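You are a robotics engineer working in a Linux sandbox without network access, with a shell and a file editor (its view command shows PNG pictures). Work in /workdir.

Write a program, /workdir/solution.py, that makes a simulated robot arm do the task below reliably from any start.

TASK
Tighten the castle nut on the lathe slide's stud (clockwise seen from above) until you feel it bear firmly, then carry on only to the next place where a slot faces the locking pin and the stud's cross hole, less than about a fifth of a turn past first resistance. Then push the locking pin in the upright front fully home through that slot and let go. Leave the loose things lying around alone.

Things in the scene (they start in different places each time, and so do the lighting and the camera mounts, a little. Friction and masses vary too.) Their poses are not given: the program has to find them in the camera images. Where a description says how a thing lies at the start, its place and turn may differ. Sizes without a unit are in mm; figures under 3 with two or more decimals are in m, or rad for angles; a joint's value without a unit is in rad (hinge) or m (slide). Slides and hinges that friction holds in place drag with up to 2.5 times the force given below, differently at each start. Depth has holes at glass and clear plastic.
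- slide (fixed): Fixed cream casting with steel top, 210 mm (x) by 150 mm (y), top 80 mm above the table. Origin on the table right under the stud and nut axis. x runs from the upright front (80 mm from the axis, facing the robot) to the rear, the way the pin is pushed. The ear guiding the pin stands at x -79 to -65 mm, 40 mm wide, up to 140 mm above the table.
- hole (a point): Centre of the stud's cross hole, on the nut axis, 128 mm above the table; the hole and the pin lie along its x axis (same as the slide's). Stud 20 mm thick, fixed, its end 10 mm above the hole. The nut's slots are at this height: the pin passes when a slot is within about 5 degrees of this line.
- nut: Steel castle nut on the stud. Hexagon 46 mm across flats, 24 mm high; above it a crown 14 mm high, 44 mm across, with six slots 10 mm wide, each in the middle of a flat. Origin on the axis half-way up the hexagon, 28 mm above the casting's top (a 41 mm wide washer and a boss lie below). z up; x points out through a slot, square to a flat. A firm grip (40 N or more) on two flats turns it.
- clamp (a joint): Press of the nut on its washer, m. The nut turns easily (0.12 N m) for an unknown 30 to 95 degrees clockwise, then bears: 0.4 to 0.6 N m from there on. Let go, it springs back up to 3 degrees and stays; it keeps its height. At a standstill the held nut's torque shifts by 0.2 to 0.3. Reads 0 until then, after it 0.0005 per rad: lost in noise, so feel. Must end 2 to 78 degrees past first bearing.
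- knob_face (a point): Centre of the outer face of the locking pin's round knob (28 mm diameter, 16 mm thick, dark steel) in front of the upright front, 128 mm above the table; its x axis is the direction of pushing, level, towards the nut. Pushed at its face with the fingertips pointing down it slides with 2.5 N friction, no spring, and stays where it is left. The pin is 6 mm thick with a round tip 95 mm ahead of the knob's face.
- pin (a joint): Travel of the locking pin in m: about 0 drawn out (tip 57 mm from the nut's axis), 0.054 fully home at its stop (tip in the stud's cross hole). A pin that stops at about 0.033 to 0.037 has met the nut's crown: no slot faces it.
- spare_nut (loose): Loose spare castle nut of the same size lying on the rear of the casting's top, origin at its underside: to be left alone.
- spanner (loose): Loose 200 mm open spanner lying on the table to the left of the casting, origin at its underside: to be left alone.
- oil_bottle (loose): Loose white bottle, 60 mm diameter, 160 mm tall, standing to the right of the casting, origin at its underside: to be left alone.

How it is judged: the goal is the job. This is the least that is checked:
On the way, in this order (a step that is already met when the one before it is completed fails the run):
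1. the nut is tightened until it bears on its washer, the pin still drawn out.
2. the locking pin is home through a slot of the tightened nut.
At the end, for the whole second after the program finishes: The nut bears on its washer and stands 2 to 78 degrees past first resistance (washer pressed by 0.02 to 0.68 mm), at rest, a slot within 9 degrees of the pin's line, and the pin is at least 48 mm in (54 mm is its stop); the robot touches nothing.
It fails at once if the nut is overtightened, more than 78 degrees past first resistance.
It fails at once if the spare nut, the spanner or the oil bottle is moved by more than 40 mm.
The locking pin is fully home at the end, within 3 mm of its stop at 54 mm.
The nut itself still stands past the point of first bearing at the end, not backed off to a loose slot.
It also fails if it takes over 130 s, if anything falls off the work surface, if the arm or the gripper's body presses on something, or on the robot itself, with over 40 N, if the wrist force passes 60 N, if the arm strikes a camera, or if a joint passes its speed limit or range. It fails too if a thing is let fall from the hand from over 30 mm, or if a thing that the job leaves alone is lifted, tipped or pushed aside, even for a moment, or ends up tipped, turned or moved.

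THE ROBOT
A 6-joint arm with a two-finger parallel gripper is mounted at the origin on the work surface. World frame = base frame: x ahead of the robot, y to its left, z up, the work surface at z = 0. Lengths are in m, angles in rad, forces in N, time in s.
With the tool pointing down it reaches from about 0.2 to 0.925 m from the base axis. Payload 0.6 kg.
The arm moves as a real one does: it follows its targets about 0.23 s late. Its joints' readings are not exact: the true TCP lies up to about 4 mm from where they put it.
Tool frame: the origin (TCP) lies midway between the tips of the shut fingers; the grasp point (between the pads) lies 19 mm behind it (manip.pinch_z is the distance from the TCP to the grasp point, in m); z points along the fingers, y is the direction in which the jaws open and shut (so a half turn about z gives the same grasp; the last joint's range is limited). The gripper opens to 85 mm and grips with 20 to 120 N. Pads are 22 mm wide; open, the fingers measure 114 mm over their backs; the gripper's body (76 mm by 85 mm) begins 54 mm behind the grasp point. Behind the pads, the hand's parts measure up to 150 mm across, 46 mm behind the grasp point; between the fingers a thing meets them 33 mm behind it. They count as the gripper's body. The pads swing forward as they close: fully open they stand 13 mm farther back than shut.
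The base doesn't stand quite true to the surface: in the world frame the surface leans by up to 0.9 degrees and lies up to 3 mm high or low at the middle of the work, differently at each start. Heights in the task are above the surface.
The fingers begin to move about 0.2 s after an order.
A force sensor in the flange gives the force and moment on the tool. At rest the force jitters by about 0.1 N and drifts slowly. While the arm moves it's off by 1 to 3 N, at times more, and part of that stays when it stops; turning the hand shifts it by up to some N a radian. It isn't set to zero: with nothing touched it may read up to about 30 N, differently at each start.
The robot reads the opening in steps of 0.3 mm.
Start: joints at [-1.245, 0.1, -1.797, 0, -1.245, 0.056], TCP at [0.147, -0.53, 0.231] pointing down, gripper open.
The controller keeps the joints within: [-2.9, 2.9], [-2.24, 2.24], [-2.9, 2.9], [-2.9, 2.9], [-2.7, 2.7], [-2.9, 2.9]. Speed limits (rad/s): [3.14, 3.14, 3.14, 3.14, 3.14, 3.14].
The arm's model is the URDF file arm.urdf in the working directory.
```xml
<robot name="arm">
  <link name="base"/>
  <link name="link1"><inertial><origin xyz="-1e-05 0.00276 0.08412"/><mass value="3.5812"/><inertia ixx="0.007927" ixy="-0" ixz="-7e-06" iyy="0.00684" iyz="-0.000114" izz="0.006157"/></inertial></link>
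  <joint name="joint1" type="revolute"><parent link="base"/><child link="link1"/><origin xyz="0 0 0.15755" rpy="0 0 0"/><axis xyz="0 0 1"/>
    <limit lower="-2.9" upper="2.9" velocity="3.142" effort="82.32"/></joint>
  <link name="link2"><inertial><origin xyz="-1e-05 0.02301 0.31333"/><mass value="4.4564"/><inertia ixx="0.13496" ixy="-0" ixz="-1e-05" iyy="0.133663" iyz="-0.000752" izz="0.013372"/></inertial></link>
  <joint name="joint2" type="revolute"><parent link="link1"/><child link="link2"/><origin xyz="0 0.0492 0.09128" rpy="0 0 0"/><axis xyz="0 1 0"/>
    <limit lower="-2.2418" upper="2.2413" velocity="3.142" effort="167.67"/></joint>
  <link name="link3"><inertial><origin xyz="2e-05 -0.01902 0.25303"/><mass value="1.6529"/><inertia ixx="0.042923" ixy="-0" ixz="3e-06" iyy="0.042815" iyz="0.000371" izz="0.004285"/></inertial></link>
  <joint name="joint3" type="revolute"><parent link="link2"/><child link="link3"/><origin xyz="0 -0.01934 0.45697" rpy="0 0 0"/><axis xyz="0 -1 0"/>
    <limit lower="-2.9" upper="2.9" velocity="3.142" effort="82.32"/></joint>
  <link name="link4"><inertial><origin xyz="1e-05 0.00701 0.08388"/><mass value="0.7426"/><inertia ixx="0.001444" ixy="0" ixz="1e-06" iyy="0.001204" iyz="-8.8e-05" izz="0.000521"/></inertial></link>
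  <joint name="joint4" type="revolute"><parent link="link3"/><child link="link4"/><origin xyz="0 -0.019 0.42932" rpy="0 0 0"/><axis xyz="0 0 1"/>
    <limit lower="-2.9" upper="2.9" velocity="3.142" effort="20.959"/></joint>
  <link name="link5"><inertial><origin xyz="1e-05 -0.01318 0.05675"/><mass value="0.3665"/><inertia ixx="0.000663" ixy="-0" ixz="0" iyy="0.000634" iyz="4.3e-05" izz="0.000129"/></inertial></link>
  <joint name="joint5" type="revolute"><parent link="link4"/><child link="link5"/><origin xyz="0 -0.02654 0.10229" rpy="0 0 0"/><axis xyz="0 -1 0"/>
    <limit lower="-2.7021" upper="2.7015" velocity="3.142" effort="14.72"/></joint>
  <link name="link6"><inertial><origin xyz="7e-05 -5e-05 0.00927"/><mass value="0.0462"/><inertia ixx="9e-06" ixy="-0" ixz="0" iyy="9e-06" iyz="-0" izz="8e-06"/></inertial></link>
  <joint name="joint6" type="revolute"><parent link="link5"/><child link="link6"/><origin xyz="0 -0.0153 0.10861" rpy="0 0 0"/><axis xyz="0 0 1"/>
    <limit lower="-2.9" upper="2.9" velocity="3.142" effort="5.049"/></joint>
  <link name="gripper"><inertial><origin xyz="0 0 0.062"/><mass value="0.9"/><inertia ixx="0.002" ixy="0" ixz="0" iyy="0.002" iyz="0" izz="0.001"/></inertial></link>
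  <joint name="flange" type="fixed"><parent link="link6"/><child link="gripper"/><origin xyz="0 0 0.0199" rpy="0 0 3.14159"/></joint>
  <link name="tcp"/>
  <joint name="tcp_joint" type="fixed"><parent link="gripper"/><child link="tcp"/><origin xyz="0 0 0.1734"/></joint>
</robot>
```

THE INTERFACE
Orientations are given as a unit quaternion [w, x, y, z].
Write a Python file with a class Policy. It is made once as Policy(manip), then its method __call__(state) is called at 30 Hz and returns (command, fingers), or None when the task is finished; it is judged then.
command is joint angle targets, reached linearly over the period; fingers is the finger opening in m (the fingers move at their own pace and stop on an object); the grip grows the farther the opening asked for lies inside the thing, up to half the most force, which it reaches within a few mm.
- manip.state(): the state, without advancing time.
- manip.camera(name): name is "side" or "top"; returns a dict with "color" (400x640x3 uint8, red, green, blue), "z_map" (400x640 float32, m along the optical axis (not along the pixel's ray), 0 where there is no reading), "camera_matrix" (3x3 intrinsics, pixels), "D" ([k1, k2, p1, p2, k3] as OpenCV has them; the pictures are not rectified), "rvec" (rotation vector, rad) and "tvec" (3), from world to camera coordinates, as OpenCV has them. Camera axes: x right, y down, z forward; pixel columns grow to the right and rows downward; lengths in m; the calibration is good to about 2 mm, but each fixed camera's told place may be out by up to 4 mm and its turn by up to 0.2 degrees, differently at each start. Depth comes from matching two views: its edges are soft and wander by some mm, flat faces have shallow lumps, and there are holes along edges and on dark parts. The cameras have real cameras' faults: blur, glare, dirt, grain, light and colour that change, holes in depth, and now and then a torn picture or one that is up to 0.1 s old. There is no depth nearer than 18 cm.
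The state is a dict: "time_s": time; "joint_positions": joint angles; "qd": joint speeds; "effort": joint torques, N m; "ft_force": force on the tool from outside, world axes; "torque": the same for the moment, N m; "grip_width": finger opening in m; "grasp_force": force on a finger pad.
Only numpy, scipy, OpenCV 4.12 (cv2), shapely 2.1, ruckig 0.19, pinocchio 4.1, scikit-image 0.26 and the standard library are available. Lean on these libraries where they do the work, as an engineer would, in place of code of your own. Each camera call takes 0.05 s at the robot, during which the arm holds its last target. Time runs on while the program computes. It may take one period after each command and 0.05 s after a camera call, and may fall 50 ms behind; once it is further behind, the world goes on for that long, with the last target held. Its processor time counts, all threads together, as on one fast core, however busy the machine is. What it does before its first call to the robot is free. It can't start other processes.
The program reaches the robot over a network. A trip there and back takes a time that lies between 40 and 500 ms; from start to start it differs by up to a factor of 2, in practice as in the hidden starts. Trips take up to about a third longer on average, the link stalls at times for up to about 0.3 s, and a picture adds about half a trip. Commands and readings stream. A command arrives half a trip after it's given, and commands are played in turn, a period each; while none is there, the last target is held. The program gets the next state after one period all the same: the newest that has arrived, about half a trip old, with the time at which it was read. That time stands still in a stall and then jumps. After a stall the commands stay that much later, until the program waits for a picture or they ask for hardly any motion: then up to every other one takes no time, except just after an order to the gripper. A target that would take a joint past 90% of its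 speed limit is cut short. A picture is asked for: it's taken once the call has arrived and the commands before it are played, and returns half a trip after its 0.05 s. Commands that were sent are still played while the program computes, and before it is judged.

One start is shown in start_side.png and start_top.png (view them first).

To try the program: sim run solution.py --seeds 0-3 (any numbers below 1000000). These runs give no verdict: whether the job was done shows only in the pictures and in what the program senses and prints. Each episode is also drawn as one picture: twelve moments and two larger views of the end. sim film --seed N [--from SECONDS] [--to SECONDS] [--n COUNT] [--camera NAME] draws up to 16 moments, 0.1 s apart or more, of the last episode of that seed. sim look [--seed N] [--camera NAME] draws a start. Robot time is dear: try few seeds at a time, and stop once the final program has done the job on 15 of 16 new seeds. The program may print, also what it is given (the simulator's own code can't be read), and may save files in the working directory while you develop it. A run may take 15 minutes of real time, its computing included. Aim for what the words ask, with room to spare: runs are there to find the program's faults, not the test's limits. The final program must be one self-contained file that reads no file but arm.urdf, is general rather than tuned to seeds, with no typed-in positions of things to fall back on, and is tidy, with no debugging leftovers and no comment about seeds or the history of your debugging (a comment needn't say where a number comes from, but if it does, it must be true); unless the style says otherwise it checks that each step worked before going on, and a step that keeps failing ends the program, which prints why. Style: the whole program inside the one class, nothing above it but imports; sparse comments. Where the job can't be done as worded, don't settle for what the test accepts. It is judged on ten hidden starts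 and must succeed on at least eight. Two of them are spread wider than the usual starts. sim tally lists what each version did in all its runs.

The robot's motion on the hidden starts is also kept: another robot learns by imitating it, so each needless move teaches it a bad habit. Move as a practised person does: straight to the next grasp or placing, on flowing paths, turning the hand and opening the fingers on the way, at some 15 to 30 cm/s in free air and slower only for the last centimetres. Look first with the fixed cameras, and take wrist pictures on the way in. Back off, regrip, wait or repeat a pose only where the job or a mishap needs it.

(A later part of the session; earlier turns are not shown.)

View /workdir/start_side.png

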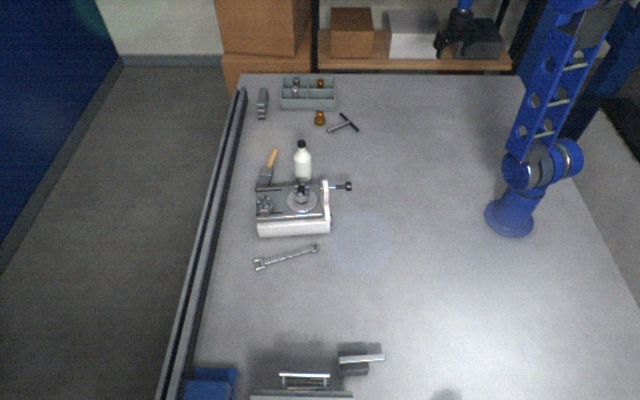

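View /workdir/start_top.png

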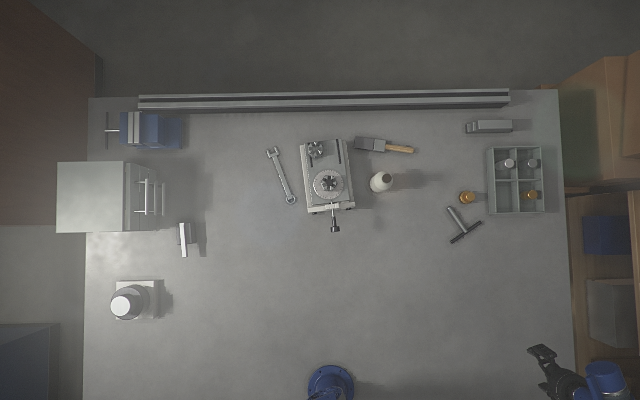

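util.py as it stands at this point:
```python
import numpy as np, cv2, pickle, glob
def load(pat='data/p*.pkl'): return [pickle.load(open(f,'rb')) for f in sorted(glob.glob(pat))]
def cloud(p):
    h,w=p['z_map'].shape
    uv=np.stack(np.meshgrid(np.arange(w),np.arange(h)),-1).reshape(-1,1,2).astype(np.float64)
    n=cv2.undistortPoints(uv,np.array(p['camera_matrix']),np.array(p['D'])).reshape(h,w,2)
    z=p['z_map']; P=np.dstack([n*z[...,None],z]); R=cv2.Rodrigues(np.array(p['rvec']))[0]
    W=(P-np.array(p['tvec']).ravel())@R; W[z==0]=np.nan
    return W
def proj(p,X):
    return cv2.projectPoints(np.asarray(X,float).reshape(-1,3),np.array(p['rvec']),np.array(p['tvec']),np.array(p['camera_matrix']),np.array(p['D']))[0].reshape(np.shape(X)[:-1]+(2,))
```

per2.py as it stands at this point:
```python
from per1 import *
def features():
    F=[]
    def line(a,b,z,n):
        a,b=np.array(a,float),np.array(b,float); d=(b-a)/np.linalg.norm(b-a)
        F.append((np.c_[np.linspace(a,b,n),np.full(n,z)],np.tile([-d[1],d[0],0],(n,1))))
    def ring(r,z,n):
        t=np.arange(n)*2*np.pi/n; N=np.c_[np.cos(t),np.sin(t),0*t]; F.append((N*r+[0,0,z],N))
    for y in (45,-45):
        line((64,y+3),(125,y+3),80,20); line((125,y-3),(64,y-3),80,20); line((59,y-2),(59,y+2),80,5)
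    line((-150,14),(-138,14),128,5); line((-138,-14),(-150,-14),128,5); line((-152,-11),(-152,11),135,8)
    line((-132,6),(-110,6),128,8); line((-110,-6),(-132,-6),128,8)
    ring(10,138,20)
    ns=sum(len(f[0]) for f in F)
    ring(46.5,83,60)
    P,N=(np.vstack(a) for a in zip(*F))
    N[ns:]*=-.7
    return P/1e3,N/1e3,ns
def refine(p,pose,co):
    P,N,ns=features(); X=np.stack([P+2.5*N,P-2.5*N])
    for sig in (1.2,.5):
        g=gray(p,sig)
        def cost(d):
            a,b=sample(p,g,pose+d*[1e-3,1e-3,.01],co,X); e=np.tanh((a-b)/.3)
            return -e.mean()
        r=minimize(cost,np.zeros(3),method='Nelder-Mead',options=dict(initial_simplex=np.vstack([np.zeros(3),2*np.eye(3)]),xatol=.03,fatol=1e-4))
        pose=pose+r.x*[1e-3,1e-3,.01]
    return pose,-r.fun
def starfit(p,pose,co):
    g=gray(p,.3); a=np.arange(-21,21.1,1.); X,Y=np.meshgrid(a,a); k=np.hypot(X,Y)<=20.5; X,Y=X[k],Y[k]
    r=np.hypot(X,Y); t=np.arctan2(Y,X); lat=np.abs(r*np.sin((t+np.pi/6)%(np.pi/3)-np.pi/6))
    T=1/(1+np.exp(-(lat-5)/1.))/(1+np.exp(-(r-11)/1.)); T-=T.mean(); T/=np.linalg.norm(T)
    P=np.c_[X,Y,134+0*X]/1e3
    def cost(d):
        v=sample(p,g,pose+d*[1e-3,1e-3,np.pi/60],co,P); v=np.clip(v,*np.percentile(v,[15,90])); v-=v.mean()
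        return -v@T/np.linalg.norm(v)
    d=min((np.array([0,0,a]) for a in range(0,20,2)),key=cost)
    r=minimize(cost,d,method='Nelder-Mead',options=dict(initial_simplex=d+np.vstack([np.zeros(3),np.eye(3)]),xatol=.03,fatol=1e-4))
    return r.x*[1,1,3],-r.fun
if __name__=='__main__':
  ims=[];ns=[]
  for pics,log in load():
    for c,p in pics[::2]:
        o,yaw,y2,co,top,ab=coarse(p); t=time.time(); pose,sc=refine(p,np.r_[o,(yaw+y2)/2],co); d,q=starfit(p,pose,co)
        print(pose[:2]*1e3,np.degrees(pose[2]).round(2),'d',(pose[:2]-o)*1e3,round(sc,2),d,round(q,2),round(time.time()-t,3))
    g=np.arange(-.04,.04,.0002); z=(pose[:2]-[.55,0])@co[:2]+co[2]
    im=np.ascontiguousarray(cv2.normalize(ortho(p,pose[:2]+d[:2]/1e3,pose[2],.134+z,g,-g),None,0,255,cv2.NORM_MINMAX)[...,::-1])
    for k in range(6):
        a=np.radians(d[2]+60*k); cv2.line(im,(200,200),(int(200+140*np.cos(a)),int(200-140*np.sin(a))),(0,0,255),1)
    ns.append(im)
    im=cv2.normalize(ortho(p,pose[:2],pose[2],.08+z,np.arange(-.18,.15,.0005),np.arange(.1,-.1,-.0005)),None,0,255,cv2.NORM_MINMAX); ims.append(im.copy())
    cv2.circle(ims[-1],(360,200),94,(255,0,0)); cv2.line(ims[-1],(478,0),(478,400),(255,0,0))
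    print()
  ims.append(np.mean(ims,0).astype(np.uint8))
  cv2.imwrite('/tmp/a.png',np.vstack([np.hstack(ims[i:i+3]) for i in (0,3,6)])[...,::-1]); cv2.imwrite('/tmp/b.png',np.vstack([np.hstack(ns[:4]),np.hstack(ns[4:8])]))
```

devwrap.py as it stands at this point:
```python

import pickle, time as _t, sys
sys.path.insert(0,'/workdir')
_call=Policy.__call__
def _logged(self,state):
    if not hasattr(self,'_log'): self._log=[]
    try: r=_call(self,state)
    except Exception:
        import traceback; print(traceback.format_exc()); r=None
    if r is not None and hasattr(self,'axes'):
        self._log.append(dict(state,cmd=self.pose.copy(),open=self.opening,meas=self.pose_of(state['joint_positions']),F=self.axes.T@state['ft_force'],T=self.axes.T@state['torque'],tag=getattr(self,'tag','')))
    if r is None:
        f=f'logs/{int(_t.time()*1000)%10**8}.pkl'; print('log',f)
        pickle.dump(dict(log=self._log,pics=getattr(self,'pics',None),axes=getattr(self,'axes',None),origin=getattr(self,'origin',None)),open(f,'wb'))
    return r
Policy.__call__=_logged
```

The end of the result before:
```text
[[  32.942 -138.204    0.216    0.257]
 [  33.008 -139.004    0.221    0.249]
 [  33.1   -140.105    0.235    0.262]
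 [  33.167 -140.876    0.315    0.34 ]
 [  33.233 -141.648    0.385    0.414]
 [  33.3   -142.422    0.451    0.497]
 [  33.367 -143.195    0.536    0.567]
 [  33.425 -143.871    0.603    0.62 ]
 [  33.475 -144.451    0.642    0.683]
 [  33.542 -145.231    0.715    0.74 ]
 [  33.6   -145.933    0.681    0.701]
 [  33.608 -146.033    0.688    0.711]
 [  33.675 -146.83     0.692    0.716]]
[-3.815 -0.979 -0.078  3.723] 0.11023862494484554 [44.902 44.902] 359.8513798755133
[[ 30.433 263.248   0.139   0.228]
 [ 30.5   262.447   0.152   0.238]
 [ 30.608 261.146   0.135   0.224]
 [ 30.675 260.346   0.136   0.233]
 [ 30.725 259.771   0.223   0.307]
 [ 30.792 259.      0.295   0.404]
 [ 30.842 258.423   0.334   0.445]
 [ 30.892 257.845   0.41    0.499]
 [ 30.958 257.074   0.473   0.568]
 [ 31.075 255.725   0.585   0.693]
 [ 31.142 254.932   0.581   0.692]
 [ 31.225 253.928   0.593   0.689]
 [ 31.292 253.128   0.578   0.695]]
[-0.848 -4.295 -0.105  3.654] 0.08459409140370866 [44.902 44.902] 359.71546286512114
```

```bash
cd /workdir; cat > solution.py <<'E'
import itertools

import cv2
import numpy as np
import pinocchio as pin
from ruckig import InputParameter, Ruckig, Trajectory
from scipy import ndimage
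from scipy.interpolate import BSpline
from scipy.optimize import minimize


class Policy:
    """Tightens the castle nut by feel, stops at the next slot and pushes the locking pin home.

    A pose is (x, y, z, angle of the jaws' axis) in the slide's frame, fingers pointing down.
    """

    DT = 1 / 30
    DEG = np.pi / 180
    PITCH = 60 * DEG
    LEAST_PAST = 8 * DEG        # a slot closer than this to first resistance would not stay tight
    WIND_UP = 2.5 * DEG         # what the nut and the pads give back on letting go
    RAMP = 0.1 / DEG            # N m per rad, as the nut takes up its load
    WRIST_LIMIT = 2.85
    GRIP_Z, PUSH_Z, CLEAR_Z, TRAVEL_Z = 0.097, 0.116, 0.180, 0.215
    WIDE, LOOSE, TIGHT = 0.072, 0.062, 0.038
    KNOB_X = -0.152 - 0.011     # the TCP's x when the pads' edges meet the drawn-out knob
    CROWN, HOME = 0.033, 0.054  # pin travel

    class Failed(Exception):
        pass

    def __init__(self, manip):
        self.manip = manip
        self.model = pin.buildModelFromUrdf("arm.urdf")
        self.data = self.model.createData()
        self.tcp = self.model.getFrameId("tcp")
        self.steps = self.job()

    def __call__(self, state):
        self.state = state
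        try:
            return next(self.steps, None)
        except self.Failed as why:
            print("Stopped:", why)
            return None

    # The job

    def job(self):
        slot = self.find_slide()
        self.q = np.array(self.state["joint_positions"])
        self.pose = self.measured()
        self.slack = self.q - self.solve(self.pose)
        self.opening = self.WIDE

        yield from self.take_nut(slot, room=172 * self.DEG, off_pin=20 * self.DEG)
        past = yield from self.tighten()
        travel = 0.0
        for tries_left in (2, 1, 0):
            yield from self.let_go()
            yield from self.go_to_knob(travel)
            travel = yield from self.push_pin(travel)
            if travel > self.HOME - 0.003:
                break
            print(f"The pin stopped at {travel * 1000:.0f} mm.")
            yield from self.back_off(self.KNOB_X - 0.020)
            if not tries_left:
                raise self.Failed("the pin will not go home")
            past = yield from self.realign(past)
        yield from self.back_off(self.KNOB_X + travel - 0.020)
        print(f"Done: nut about {past / self.DEG:.0f} degrees past bearing, pin {travel * 1000:.1f} mm in.")

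    def take_nut(self, slot, room, off_pin):
        """Grips two flats, away from the pin's line and with room left in the wrist to turn."""
        for _ in range(3):
            angle = self.pick_angle(slot, self.PITCH, room, off_pin)
            above = np.array([0, 0, self.TRAVEL_Z, angle])
            away = self.pose - above
            self.opening = self.WIDE
            yield from self.glide(above + away * [0.5, 0.5, 0, 0.4], above + away * [0.14, 0.14, 0, 0], above,
                                  [0, 0, 0.15, angle], [0, 0, self.GRIP_Z, angle])
            while self.opening > self.TIGHT:
                self.opening -= 0.06 * self.DT
                yield self.send(self.pose)
            if (yield from self.wait(self.holds_flats)):
                return
            print("The grip did not close on two flats.")
            yield from self.let_go()
            yield from self.glide([0, 0, 0.15, angle], [0, 0, self.TRAVEL_Z, angle],
                                  [self.KNOB_X - 0.020, 0, self.TRAVEL_Z, angle])
            yield from self.arrive()
            slot = self.find_slot()
        raise self.Failed("cannot grip the nut")

    def holds_flats(self):
        return self.state["grasp_force"] > 40 and 0.043 < self.state["grip_width"] < 0.047

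    def tighten(self):
        """Turns to the first slot safely past bearing; returns the angle past bearing.

        The readings come late, so the hand is only ever sent as far as the earliest slot
        that what has been felt so far still allows.
        """
        first = self.pose[3] % self.PITCH
        angles, torques = [], []
        free, bearing = 20 * self.DEG, None

        def goal(turned):
            nonlocal free, bearing
            if bearing is None and (not angles or turned > angles[-1]) and turned > 5 * self.DEG:
                angles.append(turned)
                torques.append(self.axes[:, 2] @ self.state["torque"])
                if turned > 20 * self.DEG:
                    before = np.searchsorted(angles, turned - 4 * self.DEG)
                    rise = np.array(torques[-3:]) - np.median(torques[:max(before, 1)][-15:])
                    if rise.min() > 0.12:
                        bearing = (free + angles[-3] - rise[0] / self.RAMP) / 2
                    else:
                        free = turned if rise[-1] < 0.05 else max(free, turned - 12 * self.DEG)
                if free > 104 * self.DEG:
                    raise self.Failed("the nut never came to bear")
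            earliest = (free if bearing is None else bearing) + self.LEAST_PAST
            return earliest + (first - earliest) % self.PITCH + self.WIND_UP

        turned = yield from self.turn(goal)
        if bearing is None:
            raise self.Failed("the nut's bearing was not felt")
        return turned - self.WIND_UP - bearing

    def realign(self, past):
        """Looks how far the slot is off the pin's line and turns the nut by that much."""
        slot = self.find_slot()
        error = (slot + self.PITCH / 2) % self.PITCH - self.PITCH / 2
        if not 3 * self.DEG < past + error < 73 * self.DEG:
            raise self.Failed("the nearest slot would leave the nut loose or overtight")
        yield from self.take_nut(slot, room=35 * self.DEG, off_pin=35 * self.DEG)
        yield from self.turn(lambda _: abs(error) + self.WIND_UP * (error > 0), np.sign(error))
        return past + error

    def turn(self, goal, sense=1):
        """Turns the held nut (sense 1: clockwise) to goal(angle turned so far).

        The arm yields to the nut, so its readings trace a circle about the stud. That circle is
        fitted on the way and followed, and its centre becomes the slide's origin.
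        """
        start, height = self.pose[3], self.measured()[2]
        normal, moment = np.diag([1, 1, 30, 1]) / 400, np.zeros(4)
        sent = speed = 0.0
        for _ in range(int(25 / self.DT)):
            now = self.measured()
            turned = sense * (start - now[3])
            if not self.holds_flats():
                raise self.Failed("the nut slipped in the grip")
            rows = self.circle(now[3])
            normal += rows.T @ rows
            moment += rows.T @ now[:2]
            fit = np.linalg.solve(normal, moment)
            end = goal(turned)
            if sent > end - 1e-4 and turned > end - 1.5 * self.DEG:
                shift = np.r_[fit[:2], 0, 0]
                self.origin = self.origin + self.axes @ shift[:3]
                self.pose = self.pose - shift
                return sent
            speed = self.pace(end - sent, speed, top=35 * self.DEG, brake=18 * self.DEG)
            sent += speed * self.DT
            angle = start - sense * sent
            place = np.r_[self.circle(angle) @ fit, height]
            yield self.send(np.r_[self.pose[:3] + 0.2 * (place - self.pose[:3]), angle])
        raise self.Failed("the nut does not turn")

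    @staticmethod
    def circle(angle):
        c, s = np.cos(angle), np.sin(angle)
        return np.array([[1, 0, c, -s], [0, 1, s, c]])

    def let_go(self):
        self.opening = self.LOOSE
        if not (yield from self.wait(lambda: self.state["grasp_force"] < 5 and self.state["grip_width"] > 0.047)):
            raise self.Failed("the fingers do not open")

    def go_to_knob(self, travel):
        angle = self.pick_angle(np.pi / 2, np.pi)
        x, start = self.KNOB_X + travel, self.pose[3]
        for command in self.glide([0, 0, 0.14, start], [0, 0, self.CLEAR_Z, start],
                                  [x / 2, 0, self.CLEAR_Z, (start + angle) / 2], [x - 0.020, 0, self.CLEAR_Z, angle],
                                  [x - 0.024, 0, self.PUSH_Z + 0.010, angle], [x - 0.012, 0, self.PUSH_Z, angle]):
            if self.pose[0] < -0.04:
                self.opening = 0.0
            yield command

    def push_pin(self, travel):
        """Pushes until the pin meets something; returns its travel.

        The target never leads the hand far beyond a place where the pin could stop.
        """
        speed, start, unloaded = 0.0, travel, []
        for _ in range(int(10 / self.DT)):
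            travel = self.measured()[0] - self.KNOB_X
            force = -self.axes[:, 0] @ self.state["ft_force"]
            if travel < start - 0.003 or not unloaded:
                unloaded.append(force)
            elif len(unloaded) > 1 and self.measured()[2] < self.PUSH_Z + 0.010:
                if self.state["grip_width"] > 0.005:
                    raise self.Failed("the fingers do not shut")
                if force - np.median(unloaded[-8:]) > (10 if travel > self.HOME - 0.003 else 16):
                    return travel
            end = min(max(travel, self.CROWN) + 0.016, self.HOME + 0.009)
            speed = self.pace(self.KNOB_X + end - self.pose[0], speed, top=0.05, brake=0.03)
            yield self.send(self.pose + [speed * self.DT, 0, 0, 0])
        raise self.Failed("the pin's stop was not felt")

    def back_off(self, x):
        yield from self.glide([x, 0, self.PUSH_Z, self.pose[3]], [x, 0, self.CLEAR_Z, self.pose[3]])
        yield from self.arrive()

    # Moving

    def forward(self, q):
        pin.framesForwardKinematics(self.model, self.data, np.asarray(q))
        return self.data.oMf[self.tcp]

    def measured(self):
        hand = self.forward(self.state["joint_positions"])
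        jaws = self.axes.T @ hand.rotation[:, 1]
        angle = np.arctan2(jaws[1], jaws[0])
        if hasattr(self, "pose"):
            angle = np.unwrap([self.pose[3], angle])[1]
        return np.r_[self.axes.T @ (hand.translation - self.origin), angle]

    def solve(self, pose):
        c, s = np.cos(pose[3]), np.sin(pose[3])
        goal = pin.SE3(self.axes @ [[-s, c, 0], [c, s, 0], [0, 0, -1]], self.origin + self.axes @ pose[:3])
        q = self.q
        for _ in range(40):
            error = pin.log6(self.forward(q).actInv(goal)).vector
            if np.linalg.norm(error) < 1e-6:
                return q
            step = np.linalg.solve(pin.computeFrameJacobian(self.model, self.data, q, self.tcp), error)
            q = q + step * min(1, 0.3 / np.abs(step).max())
        raise self.Failed("the slide is out of reach")

    def pick_angle(self, angle, period, room=0.0, off_pin=0.0):
        """The nearest equivalent of the angle that leaves the wrist room to turn clockwise."""
        now = self.pose[3]
        angles = angle + period * (np.round((now - angle) / period) + np.arange(-6, 7))
        wrist = self.solve(np.array([0, 0, self.GRIP_Z, now]))[5] + now - angles
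        usable = (-2.5 < wrist) & (wrist + room < self.WRIST_LIMIT) & (np.abs(np.sin(angles)) >= np.sin(off_pin))
        return min(angles[usable], key=lambda a: abs(a - now))

    def send(self, pose):
        self.pose = np.array(pose)
        self.q = self.solve(self.pose)
        self.slack *= 0.9  # fades out the hand's first lean against the table
        return self.q + self.slack, self.opening

    def glide(self, *corners):
        """One flowing move that rounds off the corners and ends at the last."""
        corners = np.array([self.pose, *corners])
        degree = min(3, len(corners) - 1)
        knots = np.pad(np.linspace(0, 1, len(corners) - degree + 1), degree, "edge")
        curve, u = BSpline(knots, corners, degree), np.linspace(0, 1, 400)
        arc = np.r_[0, np.linalg.norm(np.diff(curve(u), axis=0) * [1, 1, 1, 0.1], axis=1).cumsum()]
        wish, timing = InputParameter(1), Trajectory(1)
        wish.target_position = [arc[-1]]
        wish.max_velocity, wish.max_acceleration, wish.max_jerk = [0.28], [0.5], [2.5]
        Ruckig(1).calculate(wish, timing)
        for t in np.linspace(0, timing.duration, int(timing.duration / self.DT) + 2)[1:]:
            yield self.send(curve(np.interp(timing.at_time(t)[0][0], arc, u)))

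    def pace(self, left, speed, top, brake):
        left = max(left, 0)
        return min(top, speed + 5 * brake * self.DT, np.sqrt(2 * brake * left), left / self.DT)

    def wait(self, done, limit=2.5):
        for _ in range(int(limit / self.DT)):
            if done():
                return True
            yield self.send(self.pose)
        return False

    def arrive(self):
        if not (yield from self.wait(lambda: np.linalg.norm((self.measured() - self.pose)[:3]) < 0.012)):
            raise self.Failed("the arm is held back")

    # Seeing

    def find_slide(self):
        """Sets the slide's frame from the top camera; returns a slot's angle in it."""
        for _ in range(5):
            picture = self.manip.camera("top")
            rough = self.rough_frame(picture)
            if rough is None:
                continue
            self.seen, edge_match = self.fit_edges(picture, rough)
            offset, slot, slot_match = self.fit_slots(picture)
            if edge_match > 0.42 and slot_match > 0.6 and np.linalg.norm(offset) < 0.003:
                self.axes = self.seen.rotation.copy()
                self.origin = self.seen.act(offset / 2)
                self.origin[2] *= 0.3  # the table is truer to z = 0 than the camera's depth is
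                return slot
        raise self.Failed("cannot find the slide and its nut in the top camera")

    def find_slot(self):
        for _ in range(5):
            offset, slot, match = self.fit_slots(self.manip.camera("top"))
            if match > 0.6 and np.linalg.norm(offset) < 0.003:
                return slot
        raise self.Failed("cannot see the nut's slots")

    def rough_frame(self, picture):
        """The table's plane, the casting's outline and the nut on top of it, from depth."""
        depth = picture["z_map"]
        pixels = np.indices(depth.shape)[::-1].reshape(2, -1).T.astype(np.float32)
        rays = cv2.undistortPoints(pixels.reshape(-1, 1, 2), picture["camera_matrix"], np.asarray(picture["D"]))
        points = np.dstack([rays.reshape(*depth.shape, 2) * depth[..., None], depth])
        points = (points - np.ravel(picture["tvec"])) @ cv2.Rodrigues(np.asarray(picture["rvec"]))[0]
        points[depth == 0] = np.nan
        xy, z = points[..., :2], points[..., 2]
        in_reach = np.linalg.norm(xy, axis=2) < 0.925

        table = points[in_reach & (np.abs(z) < 0.03)][::10]
        if len(table) < 100:
            return None
        rows, inliers = np.c_[table[:, :2], np.ones(len(table))], slice(None)
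        for band in (0.015, 0.010, 0.007, 0.007):
            plane = np.linalg.lstsq(rows[inliers], table[inliers, 2], rcond=None)[0]
            inliers = np.abs(rows @ plane - table[:, 2]) < band
        height = z - xy @ plane[:2] - plane[2]

        deck = ndimage.binary_fill_holes(ndimage.binary_closing((0.055 < height) & (height < 0.125), iterations=2))
        labels, count = ndimage.label(ndimage.binary_opening(deck, np.ones((3, 3)), iterations=4))
        best, least = None, 0.06
        for label in range(1, count + 1):
            blob = xy[(labels == label) & (height > 0.055)]
            if len(blob) < 500:
                continue
            centre, size, turn = cv2.minAreaRect(blob.astype(np.float32))
            misfit = abs(max(size) - 0.22) + abs(min(size) - 0.145)
            yaw = np.radians(turn + 90 * (size[1] > size[0]))
            ahead = np.array([np.cos(yaw), np.sin(yaw)])
            ahead *= np.sign(ahead @ centre)
            nut = xy[(np.linalg.norm(xy - centre + 0.028 * ahead, axis=2) < 0.04) & (height > 0.108)]
            if misfit < least and len(nut) > 50:
                best, least = (nut.mean(axis=0), np.arctan2(ahead[1], ahead[0])), misfit
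        if best is None:
            return None
        centre, yaw = best
        lean = pin.exp3(np.array([plane[1], -plane[0], 0]))
        return pin.SE3(lean, np.r_[centre, centre @ plane[:2] + plane[2]]) * self.nudge([0, 0, yaw / self.DEG])

    def fit_edges(self, picture, frame):
        """Lays the slide's dark-to-bright edges (in mm) over the colour picture."""
        def line(a, b, z, n):
            along = np.subtract(b, a) / np.linalg.norm(np.subtract(b, a))
            return np.c_[np.linspace(a, b, n), np.full(n, z)], np.tile([-along[1], along[0], 0], (n, 1))

        def ring(radius, z, n, outward):
            t = np.linspace(0, 2 * np.pi, n, endpoint=False)
            out = np.c_[np.cos(t), np.sin(t), np.zeros(n)]
            return out * radius + [0, 0, z], out * outward

        stud, dial = [ring(10, 138, 20, 1)], [ring(46.5, 83, 60, -0.7)]
        knob = [line((-150, 14), (-138, 14), 128, 5), line((-138, -14), (-150, -14), 128, 5),
                line((-132, 6), (-110, 6), 128, 8), line((-110, -6), (-132, -6), 128, 8),
                line((-152, -11), (-152, 11), 135, 8)]
        grooves = [edge for y in (-45, 45) for edge in (line((64, y + 3), (125, y + 3), 80, 20),
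                                                        line((125, y - 3), (64, y - 3), 80, 20),
                                                        line((59, y - 2), (59, y + 2), 80, 5))]
        edges, brighter = (np.vstack(part) for part in zip(*stud, *dial, *knob, *grooves))
        probes = np.vstack([edges + 2.5 * brighter, edges - 2.5 * brighter]) / 1000

        def cost(step, image):
            bright, dark = self.sample(picture, image, frame * self.nudge(step), probes).reshape(2, -1)
            return -np.tanh((bright - dark) / 0.3).mean()

        soft, sharp = self.brightness(picture, 1.2), self.brightness(picture, 0.5)
        step = min(itertools.product((-5, 0, 5), (-6, -3, 0, 3, 6), (-4, -2, 0, 2, 4)), key=lambda s: cost(s, soft))
        step, _ = self.descend(lambda s: cost(s, soft), step)
        step, match = self.descend(lambda s: cost(s, sharp), step)
        return frame * self.nudge(step), match

    def fit_slots(self, picture):
        """Matches the crown's bright teeth and dark slots; returns its offset, a slot's angle and the match."""
        grid = np.mgrid[-20:21, -20:21].reshape(2, -1).T
        x, y = grid[np.linalg.norm(grid, axis=1) < 20.5].T
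        radius = np.hypot(x, y)
        beside_slot = np.abs(radius * np.sin((np.arctan2(y, x) + self.PITCH / 2) % self.PITCH - self.PITCH / 2))
        teeth = 1 / (1 + np.exp(5 - beside_slot)) / (1 + np.exp(11 - radius))
        probes = np.c_[x, y, np.full(len(x), 134)] / 1000
        image = self.brightness(picture, 0.3)

        def cost(step):
            seen = self.sample(picture, image, self.seen * self.nudge(step), probes)
            return -np.corrcoef(np.clip(seen, *np.percentile(seen, [15, 90])), teeth)[0, 1]

        step, match = self.descend(cost, min(((0, 0, a) for a in range(0, 60, 5)), key=cost))
        return self.nudge(step).translation.copy(), step[2] * self.DEG, match

    def nudge(self, step):
        """A shift in mm and a turn in degrees, in the plane."""
        return pin.SE3(pin.exp3(np.array([0, 0, step[2] * self.DEG])), np.array([step[0], step[1], 0]) / 1000)

    @staticmethod
    def descend(cost, start):
        simplex = np.add(start, np.vstack([np.zeros(3), 1.5 * np.eye(3)]))
        best = minimize(cost, start, method="Nelder-Mead", options={"initial_simplex": simplex, "xatol": 0.05})
        return best.x, -best.fun

    @staticmethod
    def brightness(picture, blur):
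        return cv2.GaussianBlur(np.log(picture["color"].mean(axis=2, dtype=np.float32) + 10), (0, 0), blur)

    @staticmethod
    def sample(picture, image, frame, points):
        pixels = cv2.projectPoints(points @ frame.rotation.T + frame.translation, np.asarray(picture["rvec"]),
                                   np.asarray(picture["tvec"]), picture["camera_matrix"], np.asarray(picture["D"]))[0]
        return ndimage.map_coordinates(image, pixels[:, 0, ::-1].T, order=1, mode="nearest")
E
cat > tper.py <<'E'
from util import *
import time,solution
P=solution.Policy(None)
np.set_printoptions(precision=2,suppress=True,linewidth=200)
for pics,log in load():
    for c,p in pics[::2]:
        t=time.time(); r=P.rough_frame(p); t1=time.time(); P.seen,m=P.fit_edges(p,r); o,s,q=P.fit_slots(p)
        yaw=lambda f:np.degrees(np.arctan2(f.rotation[1,0],f.rotation[0,0]))
        print(P.seen.translation*1e3,round(yaw(P.seen),2),'d',(P.seen.translation-r.translation)[:2]*1e3,round(yaw(P.seen)-yaw(r),1),np.degrees(P.seen.rotation[2,:2]@P.seen.rotation[:2,:2].T),round(m,2),o*1e3,round(np.degrees(s),1),round(q,2),round(t1-t,2),round(time.time()-t1,2))
E
python tper.py
cat > devwrap.py <<'E'

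import pickle, time as _t
_call=Policy.__call__
def _wrap(name):
    f=getattr(Policy,name)
    def g(self,*a,**k):
        old=getattr(self,'tag',''); self.tag=name; t0=self.state['time_s']; o=self.origin.copy()
        r=yield from f(self,*a,**k)
        self._ev=getattr(self,'_ev',[])+[f"{name}@{self.state['time_s']:.1f}"]
        if name=='turn': print('turned',round(np.degrees(r),1),'axis shift',np.round(self.axes.T@(self.origin-o)*1e3,1),'w',self.state['grip_width'],'q6',round(self.q[5],2))
        self.tag=old
        return r
    setattr(Policy,name,g)
for _n in ('take_nut','turn','let_go','go_to_knob','push_pin','back_off'): _wrap(_n)
_fs=Policy.fit_slots; _fe=Policy.fit_edges
def _fs2(self,p):
    r=_fs(self,p); self.pics=getattr(self,'pics',[])+[p]; print('slots',np.round(r[0][:2]*1e3,1),round((np.degrees(r[1])+30)%60-30,1),round(r[2],2)); return r
def _fe2(self,p,f):
    r=_fe(self,p,f); print('edges',np.round(r[0].translation,3),round(np.degrees(np.arctan2(r[0].rotation[1,0],r[0].rotation[0,0])),1),round(r[1],2)); return r
Policy.fit_slots=_fs2; Policy.fit_edges=_fe2
_job=Policy.job
def _job2(self):
    yield from _job(self)
    print(*self._ev); self.tag='check'
    a=self.pose[3]
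    yield from self.glide([-.2,0,.25,a],[-.2,-.25,.25,a]); yield from self.arrive()
    p=self.manip.camera('top'); self.fit_slots(p)
    xs=np.arange(-.125,-.085,.0002); img=self.brightness(p,.3)
    v=np.mean([self.sample(p,img,self.seen,np.c_[xs,y+0*xs,.135+0*xs]) for y in (-.009,-.006,-.003,0,.003,.006,.009)],0)
    print('knob seen at travel',round((xs[10+np.argmin(v[20:]-v[:-20])]+.152)*1e3,1))
Policy.job=_job2
def _logged(self,state):
    if not hasattr(self,'_log'): self._log=[]
    try: r=_call(self,state)
    except Exception:
        import traceback; print(traceback.format_exc()); r=None
    if r is not None:
        self._log.append(dict(state,cmd=self.pose.copy(),open=self.opening,meas=self.measured(),F=self.axes.T@state['ft_force'],T=self.axes.T@state['torque'],tag=getattr(self,'tag','')))
    if r is None:
        f=f'logs/{int(_t.time()*1000)%10**8}.pkl'; print('log',f)
        pickle.dump(dict(log=self._log,pics=getattr(self,'pics',None),seen=self.seen.homogeneous),open(f,'wb'))
    return r
Policy.__call__=_logged
E
```

```text
[655.41 153.65  -4.72] 12.81 d [ 4.14 -0.75] -0.5 [0.86 0.12] 0.71 [-2.13 -0.09  0.  ] 16.1 0.73 0.18 0.09
[655.33 153.59  -4.67] 12.81 d [3.89 0.37] 2.0 [0.85 0.14] 0.71 [-1.95 -0.04  0.  ] 15.9 0.72 0.11 0.11
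[655.31 153.66  -4.58] 12.79 d [2.42 1.2 ] -0.2 [0.86 0.13] 0.71 [-1.96 -0.21  0.  ] 15.6 0.73 0.14 0.11
[629.73  46.65  -1.56] 18.02 d [0.59 0.29] 0.6 [-0.75  0.15] 0.54 [-1.11  0.03  0.  ] 15.2 0.84 0.14 0.12
[629.76  46.69  -1.58] 18.03 d [2.2  0.81] 0.2 [-0.75  0.16] 0.54 [-1.06 -0.01  0.  ] 15.2 0.84 0.13 0.12
[629.7   46.7   -1.62] 18.02 d [ 1.34 -1.06] 1.5 [-0.77  0.18] 0.54 [-1.11  0.12  0.  ] 15.2 0.84 0.14 0.11
[617.36  30.57  -0.75] -16.79 d [0.4  2.21] 0.1 [0.31 0.6 ] 0.66 [-1.22 -0.13  0.  ] 46.6 0.9 0.14 0.11
[617.07  30.64  -0.72] -16.78 d [-0.74  2.77] -1.4 [0.32 0.58] 0.66 [-1.13 -0.29  0.  ] 45.7 0.91 0.14 0.1
[616.65  30.65  -0.74] -16.86 d [-0.21  2.77] -2.1 [0.29 0.58] 0.65 [-0.76 -0.32  0.  ] 46.0 0.91 0.13 0.09
[617.95 -54.29   3.75] -19.25 d [2.39 3.4 ] -0.1 [-0.01  0.55] 0.64 [-0.53 -0.27  0.  ] 5.7 0.88 0.11 0.07
[617.93 -54.28   3.75] -19.23 d [2.87 1.71] 1.4 [-0.    0.55] 0.64 [-0.49 -0.27  0.  ] 5.8 0.88 0.13 0.1
[617.91 -54.31   3.79] -19.24 d [0.57 2.05] -1.3 [-0.01  0.54] 0.64 [-0.41 -0.27  0.  ] 5.9 0.88 0.15 0.12
[705.15  86.43   0.45] -9.14 d [-0.87  1.35] -0.6 [-0.03  0.76] 0.71 [-0.61  0.04  0.  ] 24.7 0.85 0.15 0.12
[705.15  86.41   0.66] -9.14 d [1.02 0.55] 0.4 [-0.02  0.75] 0.71 [-0.57  0.04  0.  ] 24.6 0.85 0.14 0.1
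[705.17  86.43   0.72] -9.14 d [-0.54  2.21] -0.8 [-0.01  0.77] 0.71 [-0.63  0.01  0.  ] 24.8 0.86 0.11 0.12
[563.91  70.16   2.45] -11.09 d [3.18 4.79] -1.8 [0.55 0.65] 0.6 [-0.93 -0.89  0.  ] 25.0 0.83 0.11 0.11
[563.91  70.13   2.51] -11.09 d [3.19 4.  ] -1.3 [0.55 0.65] 0.6 [-0.79 -0.75  0.  ] 24.8 0.83 0.14 0.1
[563.9   70.11   2.45] -11.09 d [3.73 4.21] -2.3 [0.54 0.64] 0.6 [-0.72 -0.88  0.  ] 25.1 0.83 0.14 0.11
[607.83 -95.97   7.6 ] -5.0 d [-0.51 -1.09] -0.7 [-0.59 -0.06] 0.69 [-0.12 -0.    0.  ] 48.5 0.87 0.14 0.12
[607.79 -95.9    7.7 ] -5.0 d [-0.8  -1.56] -1.6 [-0.59 -0.05] 0.69 [-0.09 -0.11  0.  ] 48.3 0.87 0.15 0.12
[607.65 -95.9    7.54] -5.04 d [-1.79 -2.89] -2.2 [-0.59 -0.06] 0.69 [-0.02 -0.06  0.  ] 48.4 0.87 0.14 0.11
[596.45  49.8   -0.45] -17.26 d [-1.2   0.28] -0.6 [-0.6  -0.19] 0.71 [-0.3  -0.44  0.  ] 4.1 0.88 0.14 0.11
[596.49  49.82  -0.3 ] -17.29 d [0.91 0.22] 0.1 [-0.56 -0.18] 0.71 [-0.23 -0.54  0.  ] 4.5 0.88 0.14 0.11
[596.45  49.84  -0.43] -17.28 d [-1.24  1.09] 0.9 [-0.58 -0.19] 0.71 [-0.22 -0.52  0.  ] 4.5 0.89 0.15 0.1
```

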